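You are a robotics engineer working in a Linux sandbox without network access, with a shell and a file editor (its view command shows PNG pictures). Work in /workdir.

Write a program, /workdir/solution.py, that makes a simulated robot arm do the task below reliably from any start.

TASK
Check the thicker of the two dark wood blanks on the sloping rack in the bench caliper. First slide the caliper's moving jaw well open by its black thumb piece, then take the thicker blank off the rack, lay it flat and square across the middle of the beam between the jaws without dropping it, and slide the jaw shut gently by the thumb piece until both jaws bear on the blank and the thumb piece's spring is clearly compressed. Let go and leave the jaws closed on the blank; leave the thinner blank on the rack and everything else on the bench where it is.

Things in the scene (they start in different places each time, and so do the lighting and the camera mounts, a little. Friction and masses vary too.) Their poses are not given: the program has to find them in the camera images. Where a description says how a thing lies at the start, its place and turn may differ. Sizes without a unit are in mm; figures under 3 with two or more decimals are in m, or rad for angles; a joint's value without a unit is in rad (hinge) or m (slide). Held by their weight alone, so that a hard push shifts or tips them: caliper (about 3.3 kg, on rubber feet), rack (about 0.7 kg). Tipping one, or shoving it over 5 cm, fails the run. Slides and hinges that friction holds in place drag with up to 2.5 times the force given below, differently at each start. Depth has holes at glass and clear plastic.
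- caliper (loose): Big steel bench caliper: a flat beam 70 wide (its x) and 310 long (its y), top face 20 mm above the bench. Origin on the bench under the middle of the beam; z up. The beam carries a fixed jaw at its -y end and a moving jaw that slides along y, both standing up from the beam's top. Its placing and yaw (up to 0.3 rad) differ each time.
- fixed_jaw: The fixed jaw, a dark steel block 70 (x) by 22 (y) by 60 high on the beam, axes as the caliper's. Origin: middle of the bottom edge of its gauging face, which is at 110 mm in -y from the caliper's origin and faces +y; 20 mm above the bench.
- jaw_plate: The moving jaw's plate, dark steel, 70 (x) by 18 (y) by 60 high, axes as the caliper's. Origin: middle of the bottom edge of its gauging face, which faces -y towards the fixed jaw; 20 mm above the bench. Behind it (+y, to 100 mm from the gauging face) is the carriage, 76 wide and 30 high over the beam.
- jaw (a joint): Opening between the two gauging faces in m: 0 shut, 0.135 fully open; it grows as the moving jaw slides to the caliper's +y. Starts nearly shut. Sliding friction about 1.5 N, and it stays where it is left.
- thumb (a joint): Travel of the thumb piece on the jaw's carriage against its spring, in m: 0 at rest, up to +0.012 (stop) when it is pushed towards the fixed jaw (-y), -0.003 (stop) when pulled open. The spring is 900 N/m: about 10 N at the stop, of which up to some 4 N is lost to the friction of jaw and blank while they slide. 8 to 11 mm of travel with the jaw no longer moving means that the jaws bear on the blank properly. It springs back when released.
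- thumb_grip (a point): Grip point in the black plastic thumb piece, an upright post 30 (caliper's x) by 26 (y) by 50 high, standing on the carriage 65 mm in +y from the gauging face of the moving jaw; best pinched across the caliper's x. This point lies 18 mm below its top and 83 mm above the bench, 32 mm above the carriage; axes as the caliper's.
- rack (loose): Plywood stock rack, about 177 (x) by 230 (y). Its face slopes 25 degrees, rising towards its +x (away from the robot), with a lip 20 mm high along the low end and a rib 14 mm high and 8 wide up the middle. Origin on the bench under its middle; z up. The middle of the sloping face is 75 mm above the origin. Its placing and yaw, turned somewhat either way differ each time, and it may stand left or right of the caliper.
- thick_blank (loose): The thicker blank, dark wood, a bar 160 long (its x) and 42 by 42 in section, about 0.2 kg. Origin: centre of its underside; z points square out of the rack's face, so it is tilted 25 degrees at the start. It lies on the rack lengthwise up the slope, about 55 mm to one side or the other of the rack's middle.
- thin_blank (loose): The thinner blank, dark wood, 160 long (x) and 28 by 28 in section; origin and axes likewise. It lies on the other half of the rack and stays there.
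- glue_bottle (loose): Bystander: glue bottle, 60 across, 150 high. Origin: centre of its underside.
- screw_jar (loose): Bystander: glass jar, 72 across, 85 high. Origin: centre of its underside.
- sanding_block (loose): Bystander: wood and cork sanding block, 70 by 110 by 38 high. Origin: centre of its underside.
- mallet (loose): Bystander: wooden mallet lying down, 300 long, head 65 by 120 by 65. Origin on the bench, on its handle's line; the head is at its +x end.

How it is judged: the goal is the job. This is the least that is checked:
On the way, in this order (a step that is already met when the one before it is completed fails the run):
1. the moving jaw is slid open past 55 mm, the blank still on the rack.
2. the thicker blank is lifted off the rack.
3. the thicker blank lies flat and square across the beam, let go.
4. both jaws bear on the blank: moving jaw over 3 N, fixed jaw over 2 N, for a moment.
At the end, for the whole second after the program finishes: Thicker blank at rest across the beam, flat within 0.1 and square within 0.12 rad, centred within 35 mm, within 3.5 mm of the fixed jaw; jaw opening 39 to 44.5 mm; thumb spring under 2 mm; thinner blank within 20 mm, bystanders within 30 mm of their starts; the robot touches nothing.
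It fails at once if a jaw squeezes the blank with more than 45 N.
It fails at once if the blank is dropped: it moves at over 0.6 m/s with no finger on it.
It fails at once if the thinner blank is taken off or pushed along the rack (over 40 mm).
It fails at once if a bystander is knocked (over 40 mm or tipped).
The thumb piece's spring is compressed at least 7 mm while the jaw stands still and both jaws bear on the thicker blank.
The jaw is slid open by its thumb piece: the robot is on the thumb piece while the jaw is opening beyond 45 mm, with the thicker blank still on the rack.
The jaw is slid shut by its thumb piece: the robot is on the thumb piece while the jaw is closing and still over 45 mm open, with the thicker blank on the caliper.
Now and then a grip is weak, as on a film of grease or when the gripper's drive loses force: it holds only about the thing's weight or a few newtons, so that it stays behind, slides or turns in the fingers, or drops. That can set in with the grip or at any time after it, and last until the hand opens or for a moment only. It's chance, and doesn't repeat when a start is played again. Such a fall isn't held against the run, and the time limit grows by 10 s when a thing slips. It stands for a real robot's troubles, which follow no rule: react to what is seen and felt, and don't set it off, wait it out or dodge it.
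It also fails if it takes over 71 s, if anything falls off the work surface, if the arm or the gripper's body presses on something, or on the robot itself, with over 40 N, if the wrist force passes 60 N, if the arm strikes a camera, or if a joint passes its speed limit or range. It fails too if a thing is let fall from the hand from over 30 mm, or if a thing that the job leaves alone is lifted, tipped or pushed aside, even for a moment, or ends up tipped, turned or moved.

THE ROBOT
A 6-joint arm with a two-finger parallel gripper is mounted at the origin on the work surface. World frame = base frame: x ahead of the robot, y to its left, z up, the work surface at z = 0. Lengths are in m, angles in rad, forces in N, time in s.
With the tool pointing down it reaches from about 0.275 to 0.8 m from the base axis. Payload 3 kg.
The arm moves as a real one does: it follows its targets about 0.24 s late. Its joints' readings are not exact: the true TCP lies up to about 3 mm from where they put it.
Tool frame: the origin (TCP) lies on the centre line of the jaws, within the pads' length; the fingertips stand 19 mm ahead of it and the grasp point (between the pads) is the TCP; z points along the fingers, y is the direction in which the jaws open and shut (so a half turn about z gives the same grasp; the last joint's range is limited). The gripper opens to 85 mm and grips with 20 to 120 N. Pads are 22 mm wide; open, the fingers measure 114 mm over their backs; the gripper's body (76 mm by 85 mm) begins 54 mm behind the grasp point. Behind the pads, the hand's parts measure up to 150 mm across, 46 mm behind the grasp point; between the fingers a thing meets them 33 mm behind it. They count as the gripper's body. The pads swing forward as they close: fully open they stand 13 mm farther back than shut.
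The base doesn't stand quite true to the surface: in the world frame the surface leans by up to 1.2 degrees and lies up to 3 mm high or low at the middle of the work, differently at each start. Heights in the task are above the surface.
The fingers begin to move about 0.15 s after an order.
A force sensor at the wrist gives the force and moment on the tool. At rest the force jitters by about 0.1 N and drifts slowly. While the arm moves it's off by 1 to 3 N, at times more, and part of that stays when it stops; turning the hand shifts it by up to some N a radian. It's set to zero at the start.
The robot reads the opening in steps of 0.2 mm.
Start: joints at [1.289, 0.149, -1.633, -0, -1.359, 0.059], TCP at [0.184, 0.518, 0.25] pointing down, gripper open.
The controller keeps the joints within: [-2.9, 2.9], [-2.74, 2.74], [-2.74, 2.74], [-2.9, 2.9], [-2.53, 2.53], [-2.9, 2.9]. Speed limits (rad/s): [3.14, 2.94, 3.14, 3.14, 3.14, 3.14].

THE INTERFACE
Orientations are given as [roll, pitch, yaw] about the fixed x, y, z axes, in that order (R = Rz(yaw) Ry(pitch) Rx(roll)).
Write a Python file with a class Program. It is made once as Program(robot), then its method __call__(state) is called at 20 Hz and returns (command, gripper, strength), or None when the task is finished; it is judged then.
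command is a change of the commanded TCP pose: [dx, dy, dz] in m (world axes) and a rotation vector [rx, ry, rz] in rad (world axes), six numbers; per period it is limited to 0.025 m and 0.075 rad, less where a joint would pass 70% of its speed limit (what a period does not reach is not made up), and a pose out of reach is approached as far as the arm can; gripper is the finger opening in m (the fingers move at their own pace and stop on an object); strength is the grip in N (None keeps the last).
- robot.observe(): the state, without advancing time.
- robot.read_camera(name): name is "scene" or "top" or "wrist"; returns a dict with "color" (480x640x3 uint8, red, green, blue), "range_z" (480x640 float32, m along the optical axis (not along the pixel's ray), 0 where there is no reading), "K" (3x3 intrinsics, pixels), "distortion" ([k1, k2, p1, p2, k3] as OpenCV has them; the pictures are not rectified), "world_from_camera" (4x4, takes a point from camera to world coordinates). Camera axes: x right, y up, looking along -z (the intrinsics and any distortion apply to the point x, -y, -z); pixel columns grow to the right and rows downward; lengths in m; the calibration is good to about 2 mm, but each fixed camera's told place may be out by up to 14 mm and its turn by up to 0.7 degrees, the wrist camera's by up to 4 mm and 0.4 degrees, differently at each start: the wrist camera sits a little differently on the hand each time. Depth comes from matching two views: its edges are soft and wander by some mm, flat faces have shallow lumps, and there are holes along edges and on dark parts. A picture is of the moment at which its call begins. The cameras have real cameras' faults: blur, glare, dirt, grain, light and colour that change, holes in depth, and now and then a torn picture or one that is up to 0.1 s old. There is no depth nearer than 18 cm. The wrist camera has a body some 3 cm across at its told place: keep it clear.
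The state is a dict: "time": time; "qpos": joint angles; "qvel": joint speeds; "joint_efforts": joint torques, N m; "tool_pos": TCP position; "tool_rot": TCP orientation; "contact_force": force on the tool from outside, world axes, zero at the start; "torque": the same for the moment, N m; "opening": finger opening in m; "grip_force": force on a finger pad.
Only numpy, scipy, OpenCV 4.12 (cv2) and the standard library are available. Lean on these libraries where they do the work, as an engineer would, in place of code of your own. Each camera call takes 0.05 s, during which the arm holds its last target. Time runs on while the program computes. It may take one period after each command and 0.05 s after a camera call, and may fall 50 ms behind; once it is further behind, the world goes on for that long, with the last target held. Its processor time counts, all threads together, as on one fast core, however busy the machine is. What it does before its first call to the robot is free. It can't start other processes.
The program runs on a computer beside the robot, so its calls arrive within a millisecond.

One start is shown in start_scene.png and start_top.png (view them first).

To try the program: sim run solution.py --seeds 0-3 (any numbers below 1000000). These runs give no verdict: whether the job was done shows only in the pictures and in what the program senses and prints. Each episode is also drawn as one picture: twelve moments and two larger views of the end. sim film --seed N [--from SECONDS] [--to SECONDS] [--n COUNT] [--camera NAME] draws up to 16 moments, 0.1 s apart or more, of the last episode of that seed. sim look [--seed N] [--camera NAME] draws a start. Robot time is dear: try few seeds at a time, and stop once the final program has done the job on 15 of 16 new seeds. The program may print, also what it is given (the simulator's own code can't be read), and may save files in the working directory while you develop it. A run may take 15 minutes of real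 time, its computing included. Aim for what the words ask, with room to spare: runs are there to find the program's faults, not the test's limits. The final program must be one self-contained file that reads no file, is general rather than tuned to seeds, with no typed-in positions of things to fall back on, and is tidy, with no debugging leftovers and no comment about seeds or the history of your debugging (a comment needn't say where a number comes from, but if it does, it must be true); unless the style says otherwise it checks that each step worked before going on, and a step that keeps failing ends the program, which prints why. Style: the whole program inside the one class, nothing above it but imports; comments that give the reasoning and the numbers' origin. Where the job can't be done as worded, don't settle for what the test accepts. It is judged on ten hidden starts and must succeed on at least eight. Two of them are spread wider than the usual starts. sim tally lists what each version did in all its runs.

View /workdir/start_scene.png

View /workdir/start_top.png

```bash
cd /workdir; ls -la; sim --help; sim run --help; nproc; python3 -V
```

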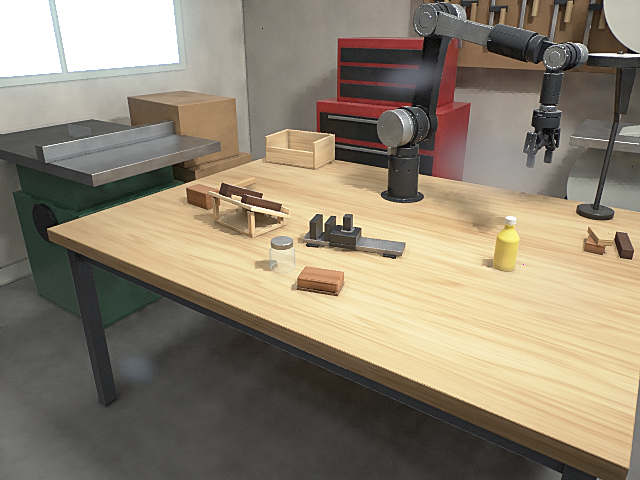

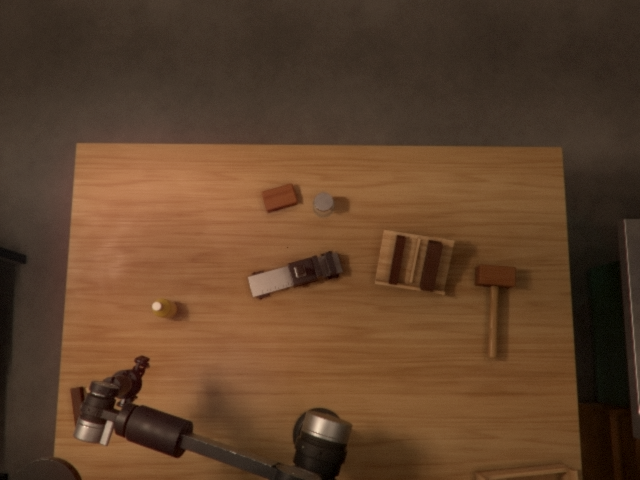

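```text
total 816
drwxr-xr-x  3 agent agent   4096 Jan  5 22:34 .
drwxr-xr-x 23 root  root    4096 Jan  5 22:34 ..
drwxr-xr-x  2 agent agent   4096 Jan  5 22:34 pics
-rw-r--r--  1 agent agent 445595 Jan  1  1970 start_scene.png
-rw-r--r--  1 agent agent 374240 Jan  1  1970 start_top.png
usage: sim [-h] {run,look,film,tally} ...

positional arguments:
  {run,look,film,tally}

options:
  -h, --help            show this help message and exit
usage: sim run [-h] [--seeds SEEDS] [--film] program

positional arguments:
  program

options:
  -h, --help     show this help message and exit
  --seeds SEEDS
  --film
4
Python 3.13.15
```

```bash
cd /workdir; mkdir -p d; cat > p0.py <<'E'
import numpy as np, pickle, time
class Program:
    def __init__(s, robot):
        s.r=robot
    def __call__(s, st):
        d={n:s.r.read_camera(n) for n in ('scene','top','wrist')}
        d['st']=st
        np.set_printoptions(precision=4,suppress=True)
        print(st)
        for n in ('scene','top','wrist'): print(n,d[n]['K'],d[n]['distortion'],d[n]['world_from_camera'])
        pickle.dump(d,open('d/s%d.pkl'%int(time.time()*1000),'wb'))
        return None
E
sim run p0.py --seeds 0-5; ls d pics; sim look --help; python3 -c "import matplotlib"
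```

```text
seed 0: ran (1.45 s)
  peaks (forces smoothed over 0.04 s; joint_speed as a share of its limit): {'wrist_N': 0.02, 'joint_speed': 0.0}
  printed:
    {'time': 0.0, 'qpos': array([ 1.2889,  0.1496, -1.6335,  0.0001, -1.3595,  0.0589]), 'qvel': array([ 0.0013, -0.001 , -0.0025, -0.0003, -0.0028,  0.    ]), 'joint_efforts': array([ -0.0423, -35.0987,  25.2302,  -0.7119,  -0.0388,   0.0016]), 'tool_pos': array([0.1837, 0.5182, 0.2498]), 'tool_rot': array([-3.1416,  0.001 ,  1.23  ]), 'contact_force': array([0., 0., 0.]), 'torque': array([-0.0001, -0.0008,  0.0005]), 'grip_force': 0.0, 'opening': 0.085306}
    scene [[489.59   0.   316.41]
     [  0.   489.59 217.19]
     [  0.     0.     1.  ]] [0. 0. 0. 0. 0.] [[-0.5594 -0.3153  0.7666  1.709 ]
     [ 0.8286 -0.2397  0.506   0.7546]
     [ 0.0242  0.9182  0.3953  0.668 ]
     [ 0.      0.      0.      1.    ]]
    top [[609.3333   0.     327.2333]
     [  0.     609.3333 253.1   ]
     [  0.       0.       1.    ]] [-0.0038  0.      0.      0.      0.    ] [[-0.013   0.988  -0.1541  0.2806]
     [-0.9998 -0.0146 -0.0094 -0.0378]
     [-0.0115  0.154   0.988   2.0324]
     [ 0.      0.      0.      1.    ]]
    wrist [[439.87   0.   321.76]
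     [  0.   439.87 242.41]
     [  0.     0.     1.  ]] [0.1078 0.     0.     0.     0.    ] [[ 0.9429  0.3148  0.1088  0.227 ]
     [-0.3331  0.8914  0.3075  0.5924]
     [-0.0001 -0.3262  0.9453  0.3725]
     [ 0.      0.      0.      1.    ]]
seed 1: ran (1.45 s)
  peaks (forces smoothed over 0.04 s; joint_speed as a share of its limit): {'wrist_N': 0.02, 'joint_speed': 0.0}
  printed:
    {'time': 0.0, 'qpos': array([ 1.2889,  0.1496, -1.6335,  0.0001, -1.3595,  0.0589]), 'qvel': array([-0.0003,  0.0005, -0.0024,  0.    ,  0.0026,  0.0022]), 'joint_efforts': array([ -0.4297, -25.2176,  25.37  ,  -0.7403,   0.0012,   0.0036]), 'tool_pos': array([0.1837, 0.5182, 0.2497]), 'tool_rot': array([-3.1416,  0.0011,  1.23  ]), 'contact_force': array([0., 0., 0.]), 'torque': array([0.009 , 0.006 , 0.0034]), 'grip_force': 0.0, 'opening': 0.085306}
    scene [[489.59   0.   316.41]
     [  0.   489.59 217.19]
     [  0.     0.     1.  ]] [0. 0. 0. 0. 0.] [[-0.5477 -0.2969  0.7822  1.725 ]
     [ 0.8365 -0.2148  0.5042  0.7436]
     [ 0.0183  0.9305  0.366   0.5912]
     [ 0.      0.      0.      1.    ]]
    top [[609.3333   0.     327.2333]
     [  0.     609.3333 253.1   ]
     [  0.       0.       1.    ]] [-0.0038  0.      0.      0.      0.    ] [[-0.0198  0.9895 -0.1434  0.2864]
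     [-0.9998 -0.021  -0.0067  0.0006]
     [-0.0096  0.1433  0.9896  2.0495]
     [ 0.      0.      0.      1.    ]]
    wrist [[439.87   0.   321.76]
     [  0.   439.87 242.41]
     [  0.     0.     1.  ]] [0.1078 0.     0.     0.     0.    ] [[ 0.9429  0.3148  0.1088  0.2269]
     [-0.3331  0.8914  0.3075  0.5924]
     [-0.0001 -0.3262  0.9453  0.3725]
     [ 0.      0.      0.      1.    ]]
seed 2: ran (1.45 s)
  peaks (forces smoothed over 0.04 s; joint_speed as a share of its limit): {'wrist_N': 0.02, 'joint_speed': 0.0}
  printed:
    {'time': 0.0, 'qpos': array([ 1.2889,  0.1496, -1.6335,  0.0001, -1.3595,  0.0589]), 'qvel': array([-0.0009, -0.0009,  0.001 ,  0.0008,  0.0027, -0.0021]), 'joint_efforts': array([  0.0502, -35.2417,  25.1975,  -0.7049,  -0.0467,  -0.0027]), 'tool_pos': array([0.1837, 0.5182, 0.2497]), 'tool_rot': array([-3.1416,  0.0011,  1.23  ]), 'contact_force': array([0., 0., 0.]), 'torque': array([-0.0001,  0.0013,  0.001 ]), 'grip_force': 0.0, 'opening': 0.085306}
    scene [[489.59   0.   316.41]
     [  0.   489.59 217.19]
     [  0.     0.     1.  ]] [0. 0. 0. 0. 0.] [[-0.5603 -0.3331  0.7583  1.7233]
     [ 0.8282 -0.2161  0.517   0.7657]
     [-0.0084  0.9178  0.397   0.6493]
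     [ 0.      0.      0.      1.    ]]
    top [[609.3333   0.     327.2333]
     [  0.     609.3333 253.1   ]
     [  0.       0.       1.    ]] [-0.0038  0.      0.      0.      0.    ] [[ 0.0132  0.9861 -0.1657  0.2637]
     [-0.9999  0.0131 -0.0013 -0.017 ]
     [ 0.0009  0.1658  0.9862  2.0572]
     [ 0.      0.      0.      1.    ]]
    wrist [[439.87   0.   321.76]
     [  0.   439.87 242.41]
     [  0.     0.     1.  ]] [0.1078 0.     0.     0.     0.    ] [[ 0.9429  0.3148  0.1088  0.227 ]
     [-0.3331  0.8914  0.3075  0.5924]
     [-0.0001 -0.3262  0.9453  0.3725]
     [ 0.      0.      0.      1.    ]]
seed 3: ran (1.45 s)
  peaks (forces smoothed over 0.04 s; joint_speed as a share of its limit): {'wrist_N': 0.03, 'joint_speed': 0.0}
  printed:
    {'time': 0.0, 'qpos': array([ 1.2889,  0.1496, -1.6335,  0.0001, -1.3595,  0.0589]), 'qvel': array([-0.0012,  0.0013,  0.0001,  0.0019,  0.0002, -0.0014]), 'joint_efforts': array([  0.4874, -25.674 ,  25.2234,  -0.6624,  -0.0375,  -0.0005]), 'tool_pos': array([0.1837, 0.5182, 0.2497]), 'tool_rot': array([-3.1416,  0.001 ,  1.23  ]), 'contact_force': array([0., 0., 0.]), 'torque': array([-0.0071,  0.0011,  0.0054]), 'grip_force': 0.0, 'opening': 0.085306}
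    scene [[489.59   0.   316.41]
     [  0.   489.59 217.19]
     [  0.     0.     1.  ]] [0. 0. 0. 0. 0.] [[-0.5602 -0.3429  0.7541  1.7145]
     [ 0.8282 -0.2138  0.5181  0.7572]
     [-0.0165  0.9147  0.4037  0.6617]
     [ 0.      0.      0.      1.    ]]
    top [[609.3333   0.     327.2333]
     [  0.     609.3333 253.1   ]
     [  0.       0.       1.    ]] [-0.0038  0.      0.      0.      0.    ] [[ 0.0235  0.9869 -0.1595  0.2423]
     [-0.9997  0.0229 -0.0058 -0.0166]
     [-0.0021  0.1596  0.9872  2.0494]
     [ 0.      0.      0.      1.    ]]
    wrist [[439.87   0.   321.76]
     [  0.   439.87 242.41]
     [  0.     0.     1.  ]] [0.1078 0.     0.     0.     0.    ] [[ 0.9429  0.3148  0.1088  0.227 ]
     [-0.3331  0.8913  0.3075  0.5924]
     [-0.0001 -0.3262  0.9453  0.3725]
     [ 0.      0.      0.      1.    ]]
seed 4: ran (1.45 s)
  peaks (forces smoothed over 0.04 s; joint_speed as a share of its limit): {'wrist_N': 0.02, 'joint_speed': 0.0}
  printed:
    {'time': 0.0, 'qpos': array([ 1.2889,  0.1496, -1.6335,  0.0001, -1.3595,  0.0589]), 'qvel': array([-0.0003,  0.0008, -0.0006, -0.0009, -0.0004, -0.    ]), 'joint_efforts': array([ -0.3012, -25.1982,  20.1718,  -0.7282,  -0.0052,  -0.0021]), 'tool_pos': array([0.1837, 0.5182, 0.2497]), 'tool_rot': array([-3.1416,  0.0011,  1.23  ]), 'contact_force': array([0., 0., 0.]), 'torque': array([ 0.0013, -0.0024,  0.011 ]), 'grip_force': 0.0, 'opening': 0.085306}
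    scene [[489.59   0.   316.41]
     [  0.   489.59 217.19]
     [  0.     0.     1.  ]] [0. 0. 0. 0. 0.] [[-0.5518 -0.3001  0.7781  1.7316]
     [ 0.8339 -0.1958  0.516   0.7859]
     [-0.0025  0.9336  0.3583  0.63  ]
     [ 0.      0.      0.      1.    ]]
    top [[609.3333   0.     327.2333]
     [  0.     609.3333 253.1   ]
     [  0.       0.       1.    ]] [-0.0038  0.      0.      0.      0.    ] [[ 0.0065  0.9889 -0.1487  0.2793]
     [-1.      0.0058 -0.0055 -0.0086]
     [-0.0046  0.1487  0.9889  2.0511]
     [ 0.      0.      0.      1.    ]]
    wrist [[439.87   0.   321.76]
     [  0.   439.87 242.41]
     [  0.     0.     1.  ]] [0.1078 0.     0.     0.     0.    ] [[ 0.9429  0.3148  0.1088  0.227 ]
     [-0.3331  0.8914  0.3075  0.5924]
     [-0.0001 -0.3262  0.9453  0.3725]
     [ 0.      0.      0.      1.    ]]
seed 5: ran (1.45 s)
  peaks (forces smoothed over 0.04 s; joint_speed as a share of its limit): {'wrist_N': 0.02, 'joint_speed': 0.0}
  printed:
    {'time': 0.0, 'qpos': array([ 1.2889,  0.1496, -1.6335,  0.0001, -1.3595,  0.0589]), 'qvel': array([ 0.0007,  0.0029, -0.0009, -0.0025,  0.0012,  0.    ]), 'joint_efforts': array([ -0.0576, -35.3277,  20.013 ,  -0.7114,  -0.0557,   0.0018]), 'tool_pos': array([0.1837, 0.5182, 0.2498]), 'tool_rot': array([3.1416, 0.001 , 1.23  ]), 'contact_force': array([0., 0., 0.]), 'torque': array([-0.0106, -0.0037, -0.0009]), 'grip_force': 0.0, 'opening': 0.085306}
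    scene [[489.59   0.   316.41]
     [  0.   489.59 217.19]
     [  0.     0.     1.  ]] [0. 0. 0. 0. 0.] [[-0.5751 -0.2936  0.7636  1.7192]
     [ 0.8173 -0.2463  0.5209  0.7438]
     [ 0.0352  0.9237  0.3816  0.6514]
     [ 0.      0.      0.      1.    ]]
    top [[609.3333   0.     327.2333]
     [  0.     609.3333 253.1   ]
     [  0.       0.       1.    ]] [-0.0038  0.      0.      0.      0.    ] [[-0.0215  0.9879 -0.1536  0.2674]
     [-0.9997 -0.0225 -0.0051 -0.0273]
     [-0.0085  0.1534  0.9881  2.0337]
     [ 0.      0.      0.      1.    ]]
    wrist [[439.87   0.   321.76]
     [  0.   439.87 242.41]
     [  0.     0.     1.  ]] [0.1078 0.     0.     0.     0.    ] [[ 0.9429  0.3148  0.1088  0.227 ]
     [-0.3331  0.8914  0.3075  0.5924]
     [-0.0001 -0.3262  0.9453  0.3725]
     [ 0.      0.      0.      1.    ]]
6 run
d:
s1799188508377.pkl
s1799188508399.pkl
s1799188508453.pkl
s1799188508456.pkl
s1799188511547.pkl
s1799188511561.pkl

pics:
usage: sim look [-h] [--seed SEED] [--camera CAMERA]

options:
  -h, --help       show this help message and exit
  --seed SEED
  --camera CAMERA
Traceback (most recent call last):
  File "<string>", line 1, in <module>
    import matplotlib
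ModuleNotFoundError: No module named 'matplotlib'
```

```bash
cd /workdir; cat > u.py <<'E'
import numpy as np, cv2, pickle, glob
def cloud(f):
    v,u=np.mgrid[:480,:640]
    n=cv2.undistortPoints(np.stack([u,v],-1).reshape(-1,1,2).astype(np.float32),f['K'],np.asarray(f['distortion'],float)).reshape(480,640,2)
    z=f['range_z']; p=np.stack([n[...,0]*z,-n[...,1]*z,-z],-1)
    T=f['world_from_camera']; P=p@T[:3,:3].T+T[:3,3]; P[z==0]=np.nan
    return P
def hm(P,lo=-.02,hi=.18):
    h=np.nan_to_num((P[...,2]-lo)/(hi-lo)); im=cv2.applyColorMap((np.clip(h,0,1)*255).astype(np.uint8),cv2.COLORMAP_TURBO); im[np.isnan(P[...,2])]=0
    return im
E
python3 -c "
from u import *
rows=[]
for fn in sorted(glob.glob('d/s*.pkl')):
    d=pickle.load(open(fn,'rb')); f=d['top']; P=cloud(f)
    rows.append(np.hstack([f['color'][130:420,:,::-1],hm(P)[130:420],hm(cloud(d['scene']))[100:390]]))
cv2.imwrite('a.png',np.vstack(rows))
"
```

View /workdir/a.png

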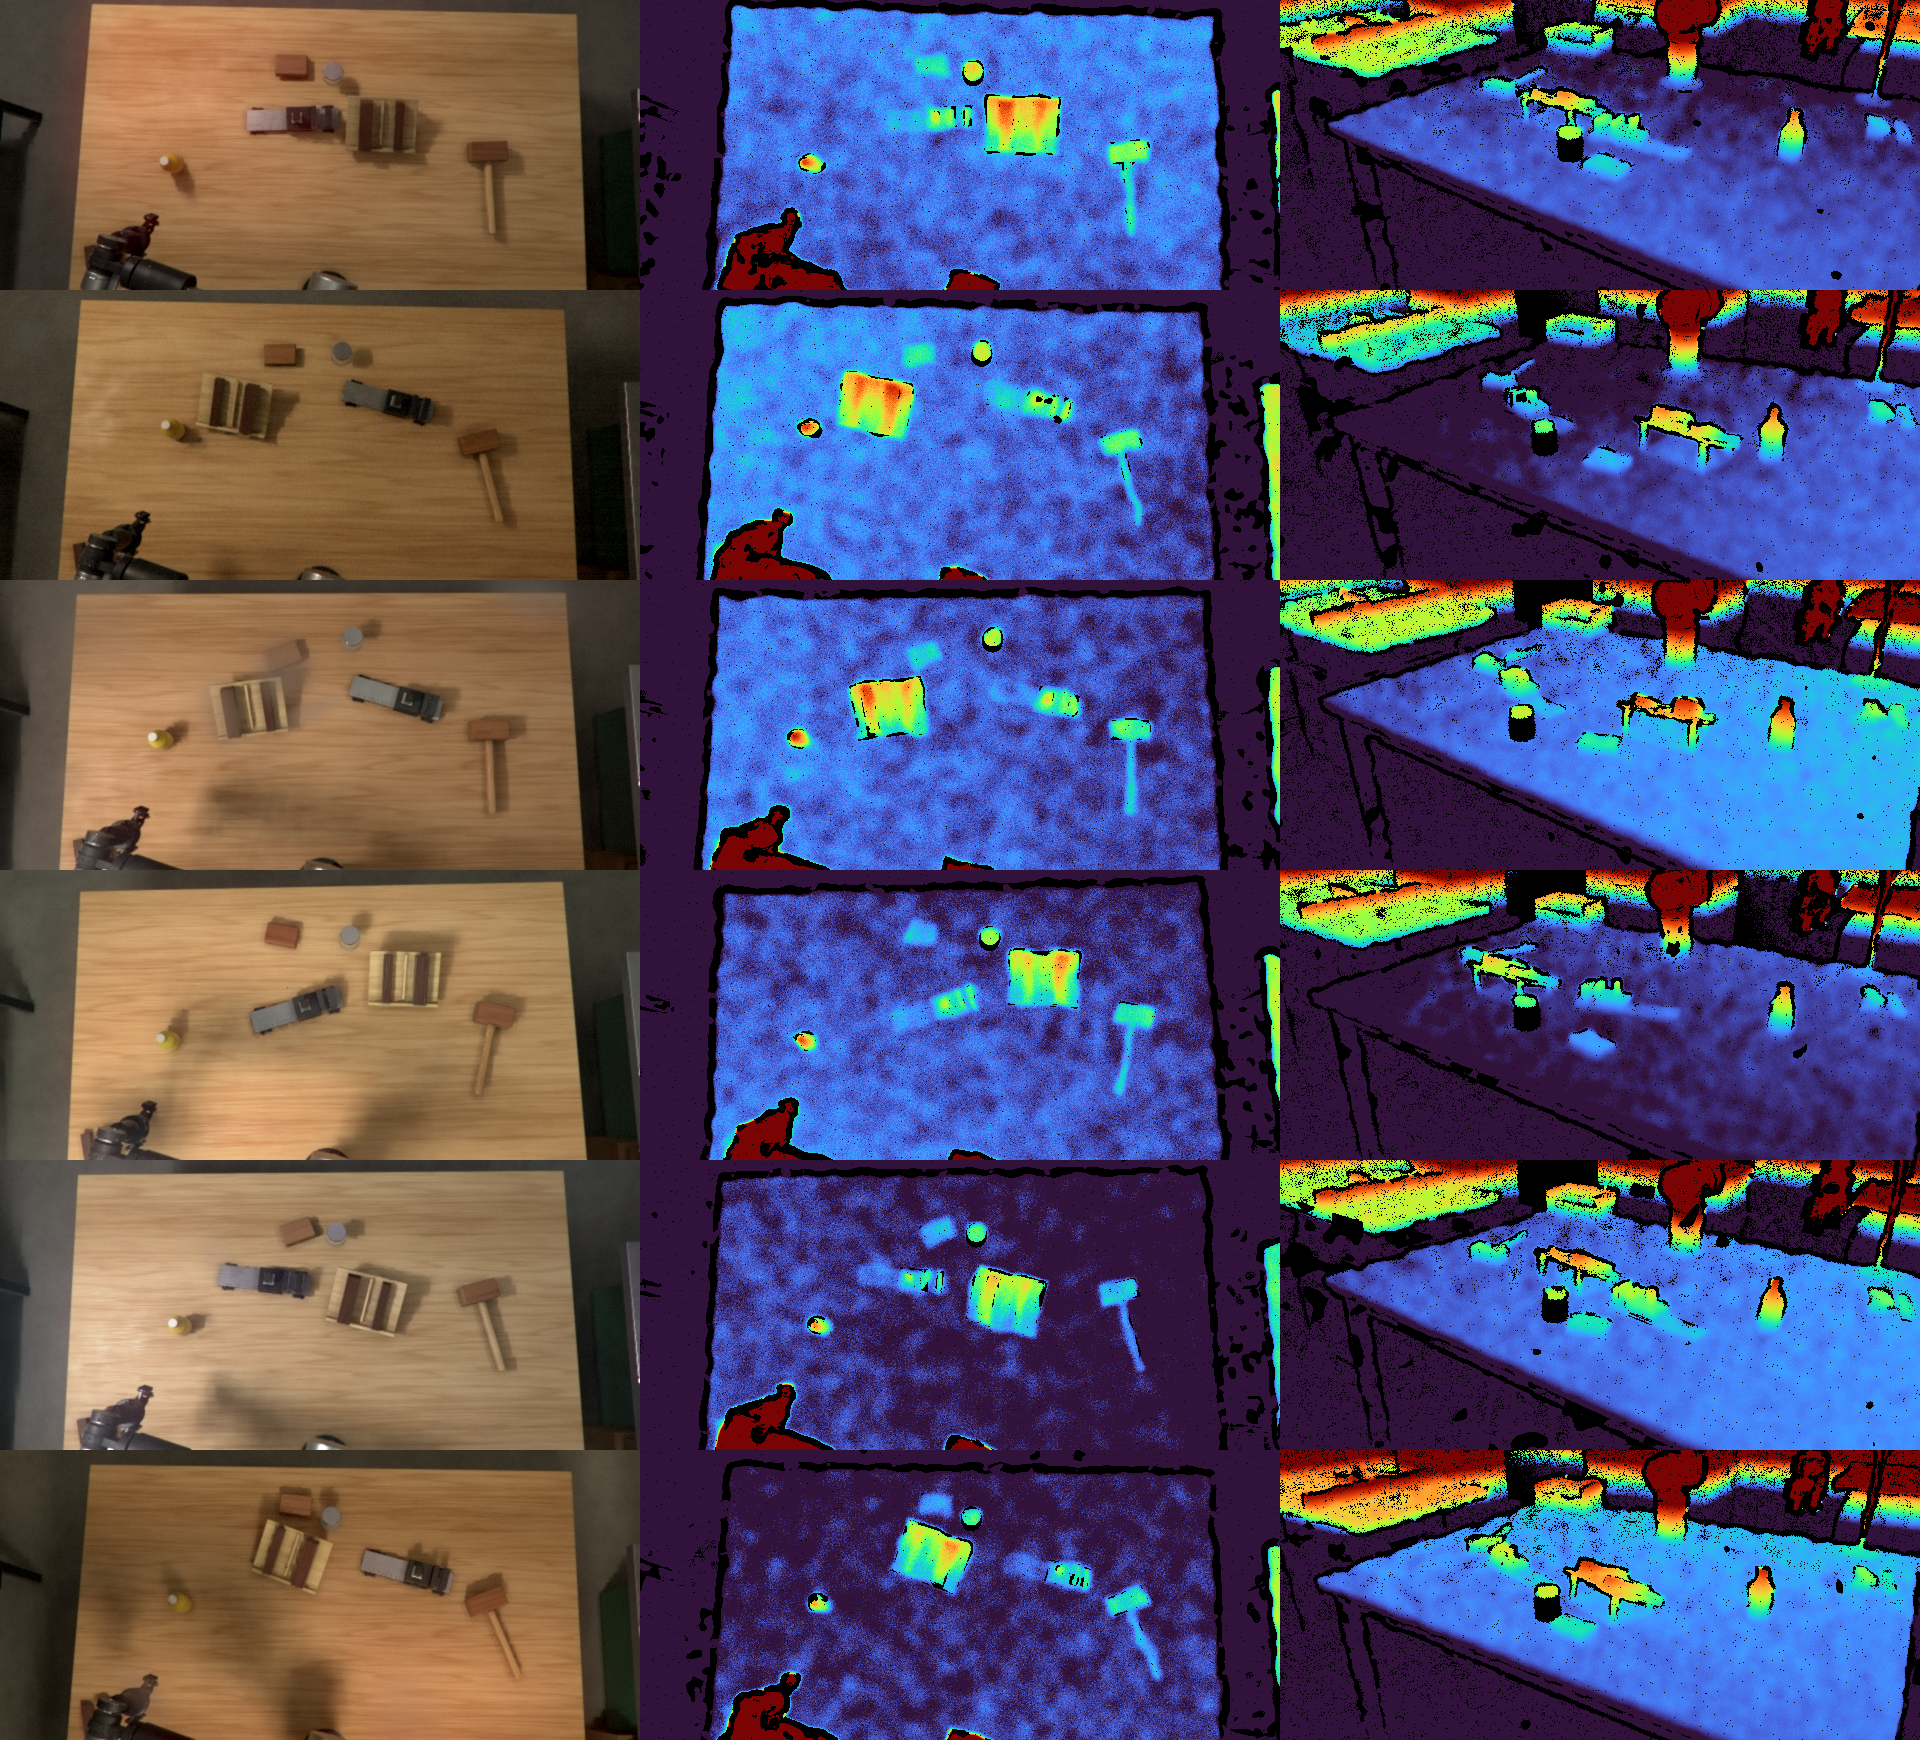

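```bash
cd /workdir; cat > p1.py <<'E'
import numpy as np, pickle, time, cv2
from scipy.spatial.transform import Rotation as Rot
from scipy import ndimage
class Program:
    def __init__(s, robot):
        s.robot=robot; s.st=robot.observe(); s.p=s.st['tool_pos'].copy(); s.R=Rot.from_euler('xyz',s.st['tool_rot']); s.g=s.run(); s.w=.085
    def __call__(s, st):
        s.st=st; c=next(s.g,None)
        return None if c is None else (c,s.w,40)
    def cloud(s,f,step=1):
        v,u=np.mgrid[:480:step,:640:step]; z=f['range_z'][::step,::step]; ok=z>0
        n=cv2.undistortPoints(np.stack([u[ok],v[ok]],-1)[:,None].astype(np.float32),f['K'],np.asarray(f['distortion'],float))[:,0]
        z=z[ok]; T=f['world_from_camera']
        return np.c_[n[:,0]*z,-n[:,1]*z,-z]@T[:3,:3].T+T[:3,3], f['color'][::step,::step][ok].astype(float)
    def coarse(s,f):
        P,C=s.cloud(f); r=np.hypot(P[:,0],P[:,1]); k=(P[:,0]>.15)&(P[:,0]<.9)&(abs(P[:,1])<.7)&(abs(P[:,2])<.22); P,C=P[k],C[k]
        A=np.c_[P[:,:2],np.ones(len(P))]; h=P[:,2]-np.median(P[:,2])
        for tol in (.03,.015,.01):
            k=abs(h)<tol; h=P[:,2]-A@np.linalg.lstsq(A[k],P[k,2],rcond=None)[0]
        cell=.005; ij=((P[:,:2]-[.15,-.7])/cell).astype(int); 
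        def grid(v):
            n=np.bincount(ij[:,0]*280+ij[:,1],minlength=150*280).reshape(150,280); g=np.bincount(ij[:,0]*280+ij[:,1],v,150*280).reshape(150,280)/np.maximum(n,1)
            return g[tuple(ndimage.distance_transform_edt(n==0,return_distances=False,return_indices=True))].astype(np.float32)
        H=grid(h)
        a,b=np.mgrid[-30:31,-40:41]*cell; out=[]
        def rack(x,y): return np.where((abs(x)<.088)&(abs(y)<.115),.09+x*.466,0),(abs(x)<.105)&(abs(y)<.13)
        def cal(x,y): return (abs(x)<.036)*np.select([abs(y)>.155,y<-.132,y<-.015,y<.005],[0,.02,.07,.05],.02),(abs(x)<.07)&(abs(y)<.17)
        for m in (rack,cal):
            best=[]
            for yaw in np.arange(-.7,.71,.05):
                t,k=m(a*np.cos(yaw)+b*np.sin(yaw),b*np.cos(yaw)-a*np.sin(yaw))
                e=cv2.matchTemplate(H,t.astype(np.float32),cv2.TM_SQDIFF,mask=k.astype(np.float32))/k.sum()
                i,j=np.unravel_index(e.argmin(),e.shape); best.append((e.min()**.5,.15+(i+30.5)*cell,-.7+(j+40.5)*cell,yaw))
            out.append(np.array(min(best)))
        return out
    def move(s,p,R,v=.35,w=1.1):
        p0,R0=s.p,s.R; rv=(R*R0.inv()).as_rotvec(); n=int(max(np.linalg.norm(p-p0)/v,np.linalg.norm(rv)/w,.25)*1.57/.05)+1
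        for d in np.diff(.5-.5*np.cos(np.linspace(0,np.pi,n+1))): yield np.r_[(p-p0)*d,rv*d]
        s.p,s.R=p,R
        for i in range(14):
            yield np.zeros(6)
            if i%3==1:print(i,np.round((s.st['tool_pos']-p)*1000,2),end=' ')
        print('t',s.st['time'],s.st['qpos'].round(2),s.st['contact_force'].round(2))
    def run(s):
        d={'top':s.robot.read_camera('top')}; t=time.process_time()
        rk,cl=s.coarse(d['top']); print(rk,cl,time.process_time()-t); d['rk']=rk; d['cl']=cl
        def down(yaw,t=0): return Rot.from_euler('xyz',[np.pi,t,yaw])
        def view(tg,R,dist):
            return tg-R.apply(np.array([.0844,.016,-.1227])+dist*np.array([-.326,0,.945])),R
        c=np.r_[cl[1:3],.05]+Rot.from_euler('z',cl[3]).apply([0,-.03,0])
        for name,a in (('c90',view(c,down(cl[3]+np.pi/2),.32)),('c0',view(c,down(cl[3],-.33),.30)),('r',view(np.r_[rk[1:3],.1],down(rk[3],-.436),.3)),('c-90',view(c,down(cl[3]-np.pi/2),.32))):
            yield from s.move(*a)
            d[name]=[s.robot.read_camera('wrist') for i in range(3)]
        pickle.dump(d,open('d/w%.3f.pkl'%cl[2],'wb'))
E
python3 -c "
from u import *
import p1
for fn in sorted(glob.glob('d/s*.pkl')):
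    d=pickle.load(open(fn,'rb')); print(np.round(p1.Program.coarse(p1.Program.__new__(p1.Program),d['top']),3))
" && sim run p1.py --seeds 0-2
```

```text
[[ 0.027  0.568 -0.182  0.05 ]
 [ 0.016  0.473 -0.477  0.2  ]]
[[ 0.026  0.622  0.293 -0.2  ]
 [ 0.015  0.493 -0.467  0.3  ]]
[[ 0.025  0.582  0.238  0.1  ]
 [ 0.013  0.608 -0.252 -0.25 ]]
[[ 0.026  0.622 -0.242 -0.05 ]
 [ 0.013  0.532  0.118  0.25 ]]
[[ 0.026  0.518 -0.142 -0.25 ]
 [ 0.015  0.602  0.198 -0.1  ]]
[[ 0.025  0.642  0.123 -0.4  ]
 [ 0.013  0.598 -0.277 -0.25 ]]
seed 0: ran (16.24 s, 0.19 s of it while the program computed)
  peaks (forces smoothed over 0.04 s; joint_speed as a share of its limit): {'wrist_N': 0.58, 'joint_speed': 0.31}
  printed:
    [0.02476613 0.5825     0.2375     0.1       ] [ 0.01299323  0.6025     -0.2525     -0.2       ] 0.245995756
    1 [-2.58  3.83  1.06] 4 [-0.9   1.12  0.47] 7 [-0.29  0.43  0.64] 10 [-0.08  0.19  0.68] 13 [-0.03  0.08  0.6 ] t 4.8917 [-0.37  0.39 -1.38  0.   -1.37 -1.74] [-0.32  0.21 -0.06]
    1 [-0.7  -3.64 -0.75] 4 [-0.59 -2.3  -0.31] 7 [-0.08 -0.63  0.33] 10 [0.14 0.11 0.5 ] 13 [0.17 0.31 0.52] t 8.0417 [-0.41  0.12 -1.78  0.09 -0.92 -0.25] [ 1.24 -1.41  0.46]
    1 [-0.26 -7.3   0.7 ] 4 [-0.2  -1.88  0.29] 7 [-0.01 -0.56  0.4 ] 10 [ 0.09 -0.16  0.5 ] 13 [0.11 0.01 0.52] t 11.1917 [ 0.6  -0.06 -1.93 -0.26 -0.9   0.62] [ 0.95 -1.08  0.6 ]
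    1 [-2.41  5.63  2.41] 4 [-1.02  1.73  0.95] 7 [-0.37  0.91  0.75] 10 [-0.04  0.62  0.72] 13 [0.03 0.4  0.61] t 14.7917 [-0.42  0.5  -1.23 -0.   -1.4   1.36] [-0.42 -2.89  0.05]
seed 1: ran (12.98 s, 0.18 s of it while the program computed)
  peaks (forces smoothed over 0.04 s; joint_speed as a share of its limit): {'wrist_N': 0.74, 'joint_speed': 0.5}
  printed:
    [ 0.02518239  0.6275     -0.2425     -0.05      ] [0.01383715 0.5275     0.1275     0.3       ] 0.23001469599999996
    1 [-7.59  5.67  2.05] 4 [-2.58  1.49  1.3 ] 7 [-0.94  0.44  0.76] 10 [-0.32  0.18  0.65] 13 [-0.04  0.07  0.62] t 3.2833 [ 0.28  0.1  -1.72  0.   -1.31 -1.59] [0.39 0.79 0.02]
    1 [ 2.62 -2.12  0.68] 4 [ 1.5  -1.63  0.42] 7 [ 0.7  -0.39  0.58] 10 [0.33 0.2  0.62] 13 [0.18 0.34 0.59] t 6.4333 [ 0.26 -0.19 -2.09  0.02 -0.91 -0.05] [-1.07 -0.01 -0.15]
    1 [-3.56 12.05 -0.09] 4 [-1.03  3.46  0.23] 7 [-0.14  1.18  0.48] 10 [0.31 0.49 0.73] 13 [0.47 0.21 0.76] t 8.8333 [-0.39  0.02 -1.8   0.18 -0.91 -0.42] [-1.55  0.19 -0.22]
    1 [  1.42 -12.35   1.13] 4 [ 0.76 -5.52  0.66] 7 [ 0.32 -2.05  0.65] 10 [ 0.15 -0.56  0.66] 13 [ 0.1  -0.01  0.59] t 11.5333 [ 0.21  0.2  -1.62 -0.   -1.32  1.48] [-1.38  0.82  0.02]
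seed 2: ran (19.44 s, 0.19 s of it while the program computed)
  peaks (forces smoothed over 0.04 s; joint_speed as a share of its limit): {'wrist_N': 0.67, 'joint_speed': 0.42}
  printed:
    [ 0.02617204  0.6275      0.2975     -0.2       ] [ 0.01425222  0.4925     -0.4675      0.35      ] 0.23167219699999997
    1 [-1.59  3.88  1.48] 4 [-0.56  1.33  0.54] 7 [-0.14  0.59  0.68] 10 [-0.    0.34  0.67] 13 [0.01 0.21 0.62] t 5.6417 [-0.74  0.51 -1.23  0.   -1.41 -2.66] [-0.09  0.36  0.18]
    1 [ 0.8  -0.34 -1.12] 4 [ 0.32  0.03 -0.14] 7 [0.25 0.12 0.53] 10 [0.17 0.21 0.56] 13 [0.14 0.23 0.55] t 8.7917 [-0.91  0.43 -1.38  0.33 -1.25 -1.36] [-0.09 -0.36  0.05]
    1 [-1.16 -4.47  0.13] 4 [-0.48 -1.1   0.13] 7 [-0.13 -0.26  0.46] 10 [ 0.02 -0.    0.57] 13 [0.08 0.12 0.56] t 13.3917 [ 0.71  0.22 -1.64 -0.4  -1.03  1.07] [-0.46 -0.38  0.01]
    1 [-0.97  4.7   2.95] 4 [-0.41  1.53  1.04] 7 [-0.02  0.83  0.73] 10 [0.15 0.54 0.73] 13 [0.14 0.38 0.62] t 17.9917 [-0.73  0.65 -1.03 -0.   -1.46  0.5 ] [-0.8   0.1   0.14]
seed 0 drawn, picture: /workdir/pics/film_9_0.png
seed 1 drawn, picture: /workdir/pics/film_9_1.png
seed 2 drawn, picture: /workdir/pics/film_9_2.png
3 run
```

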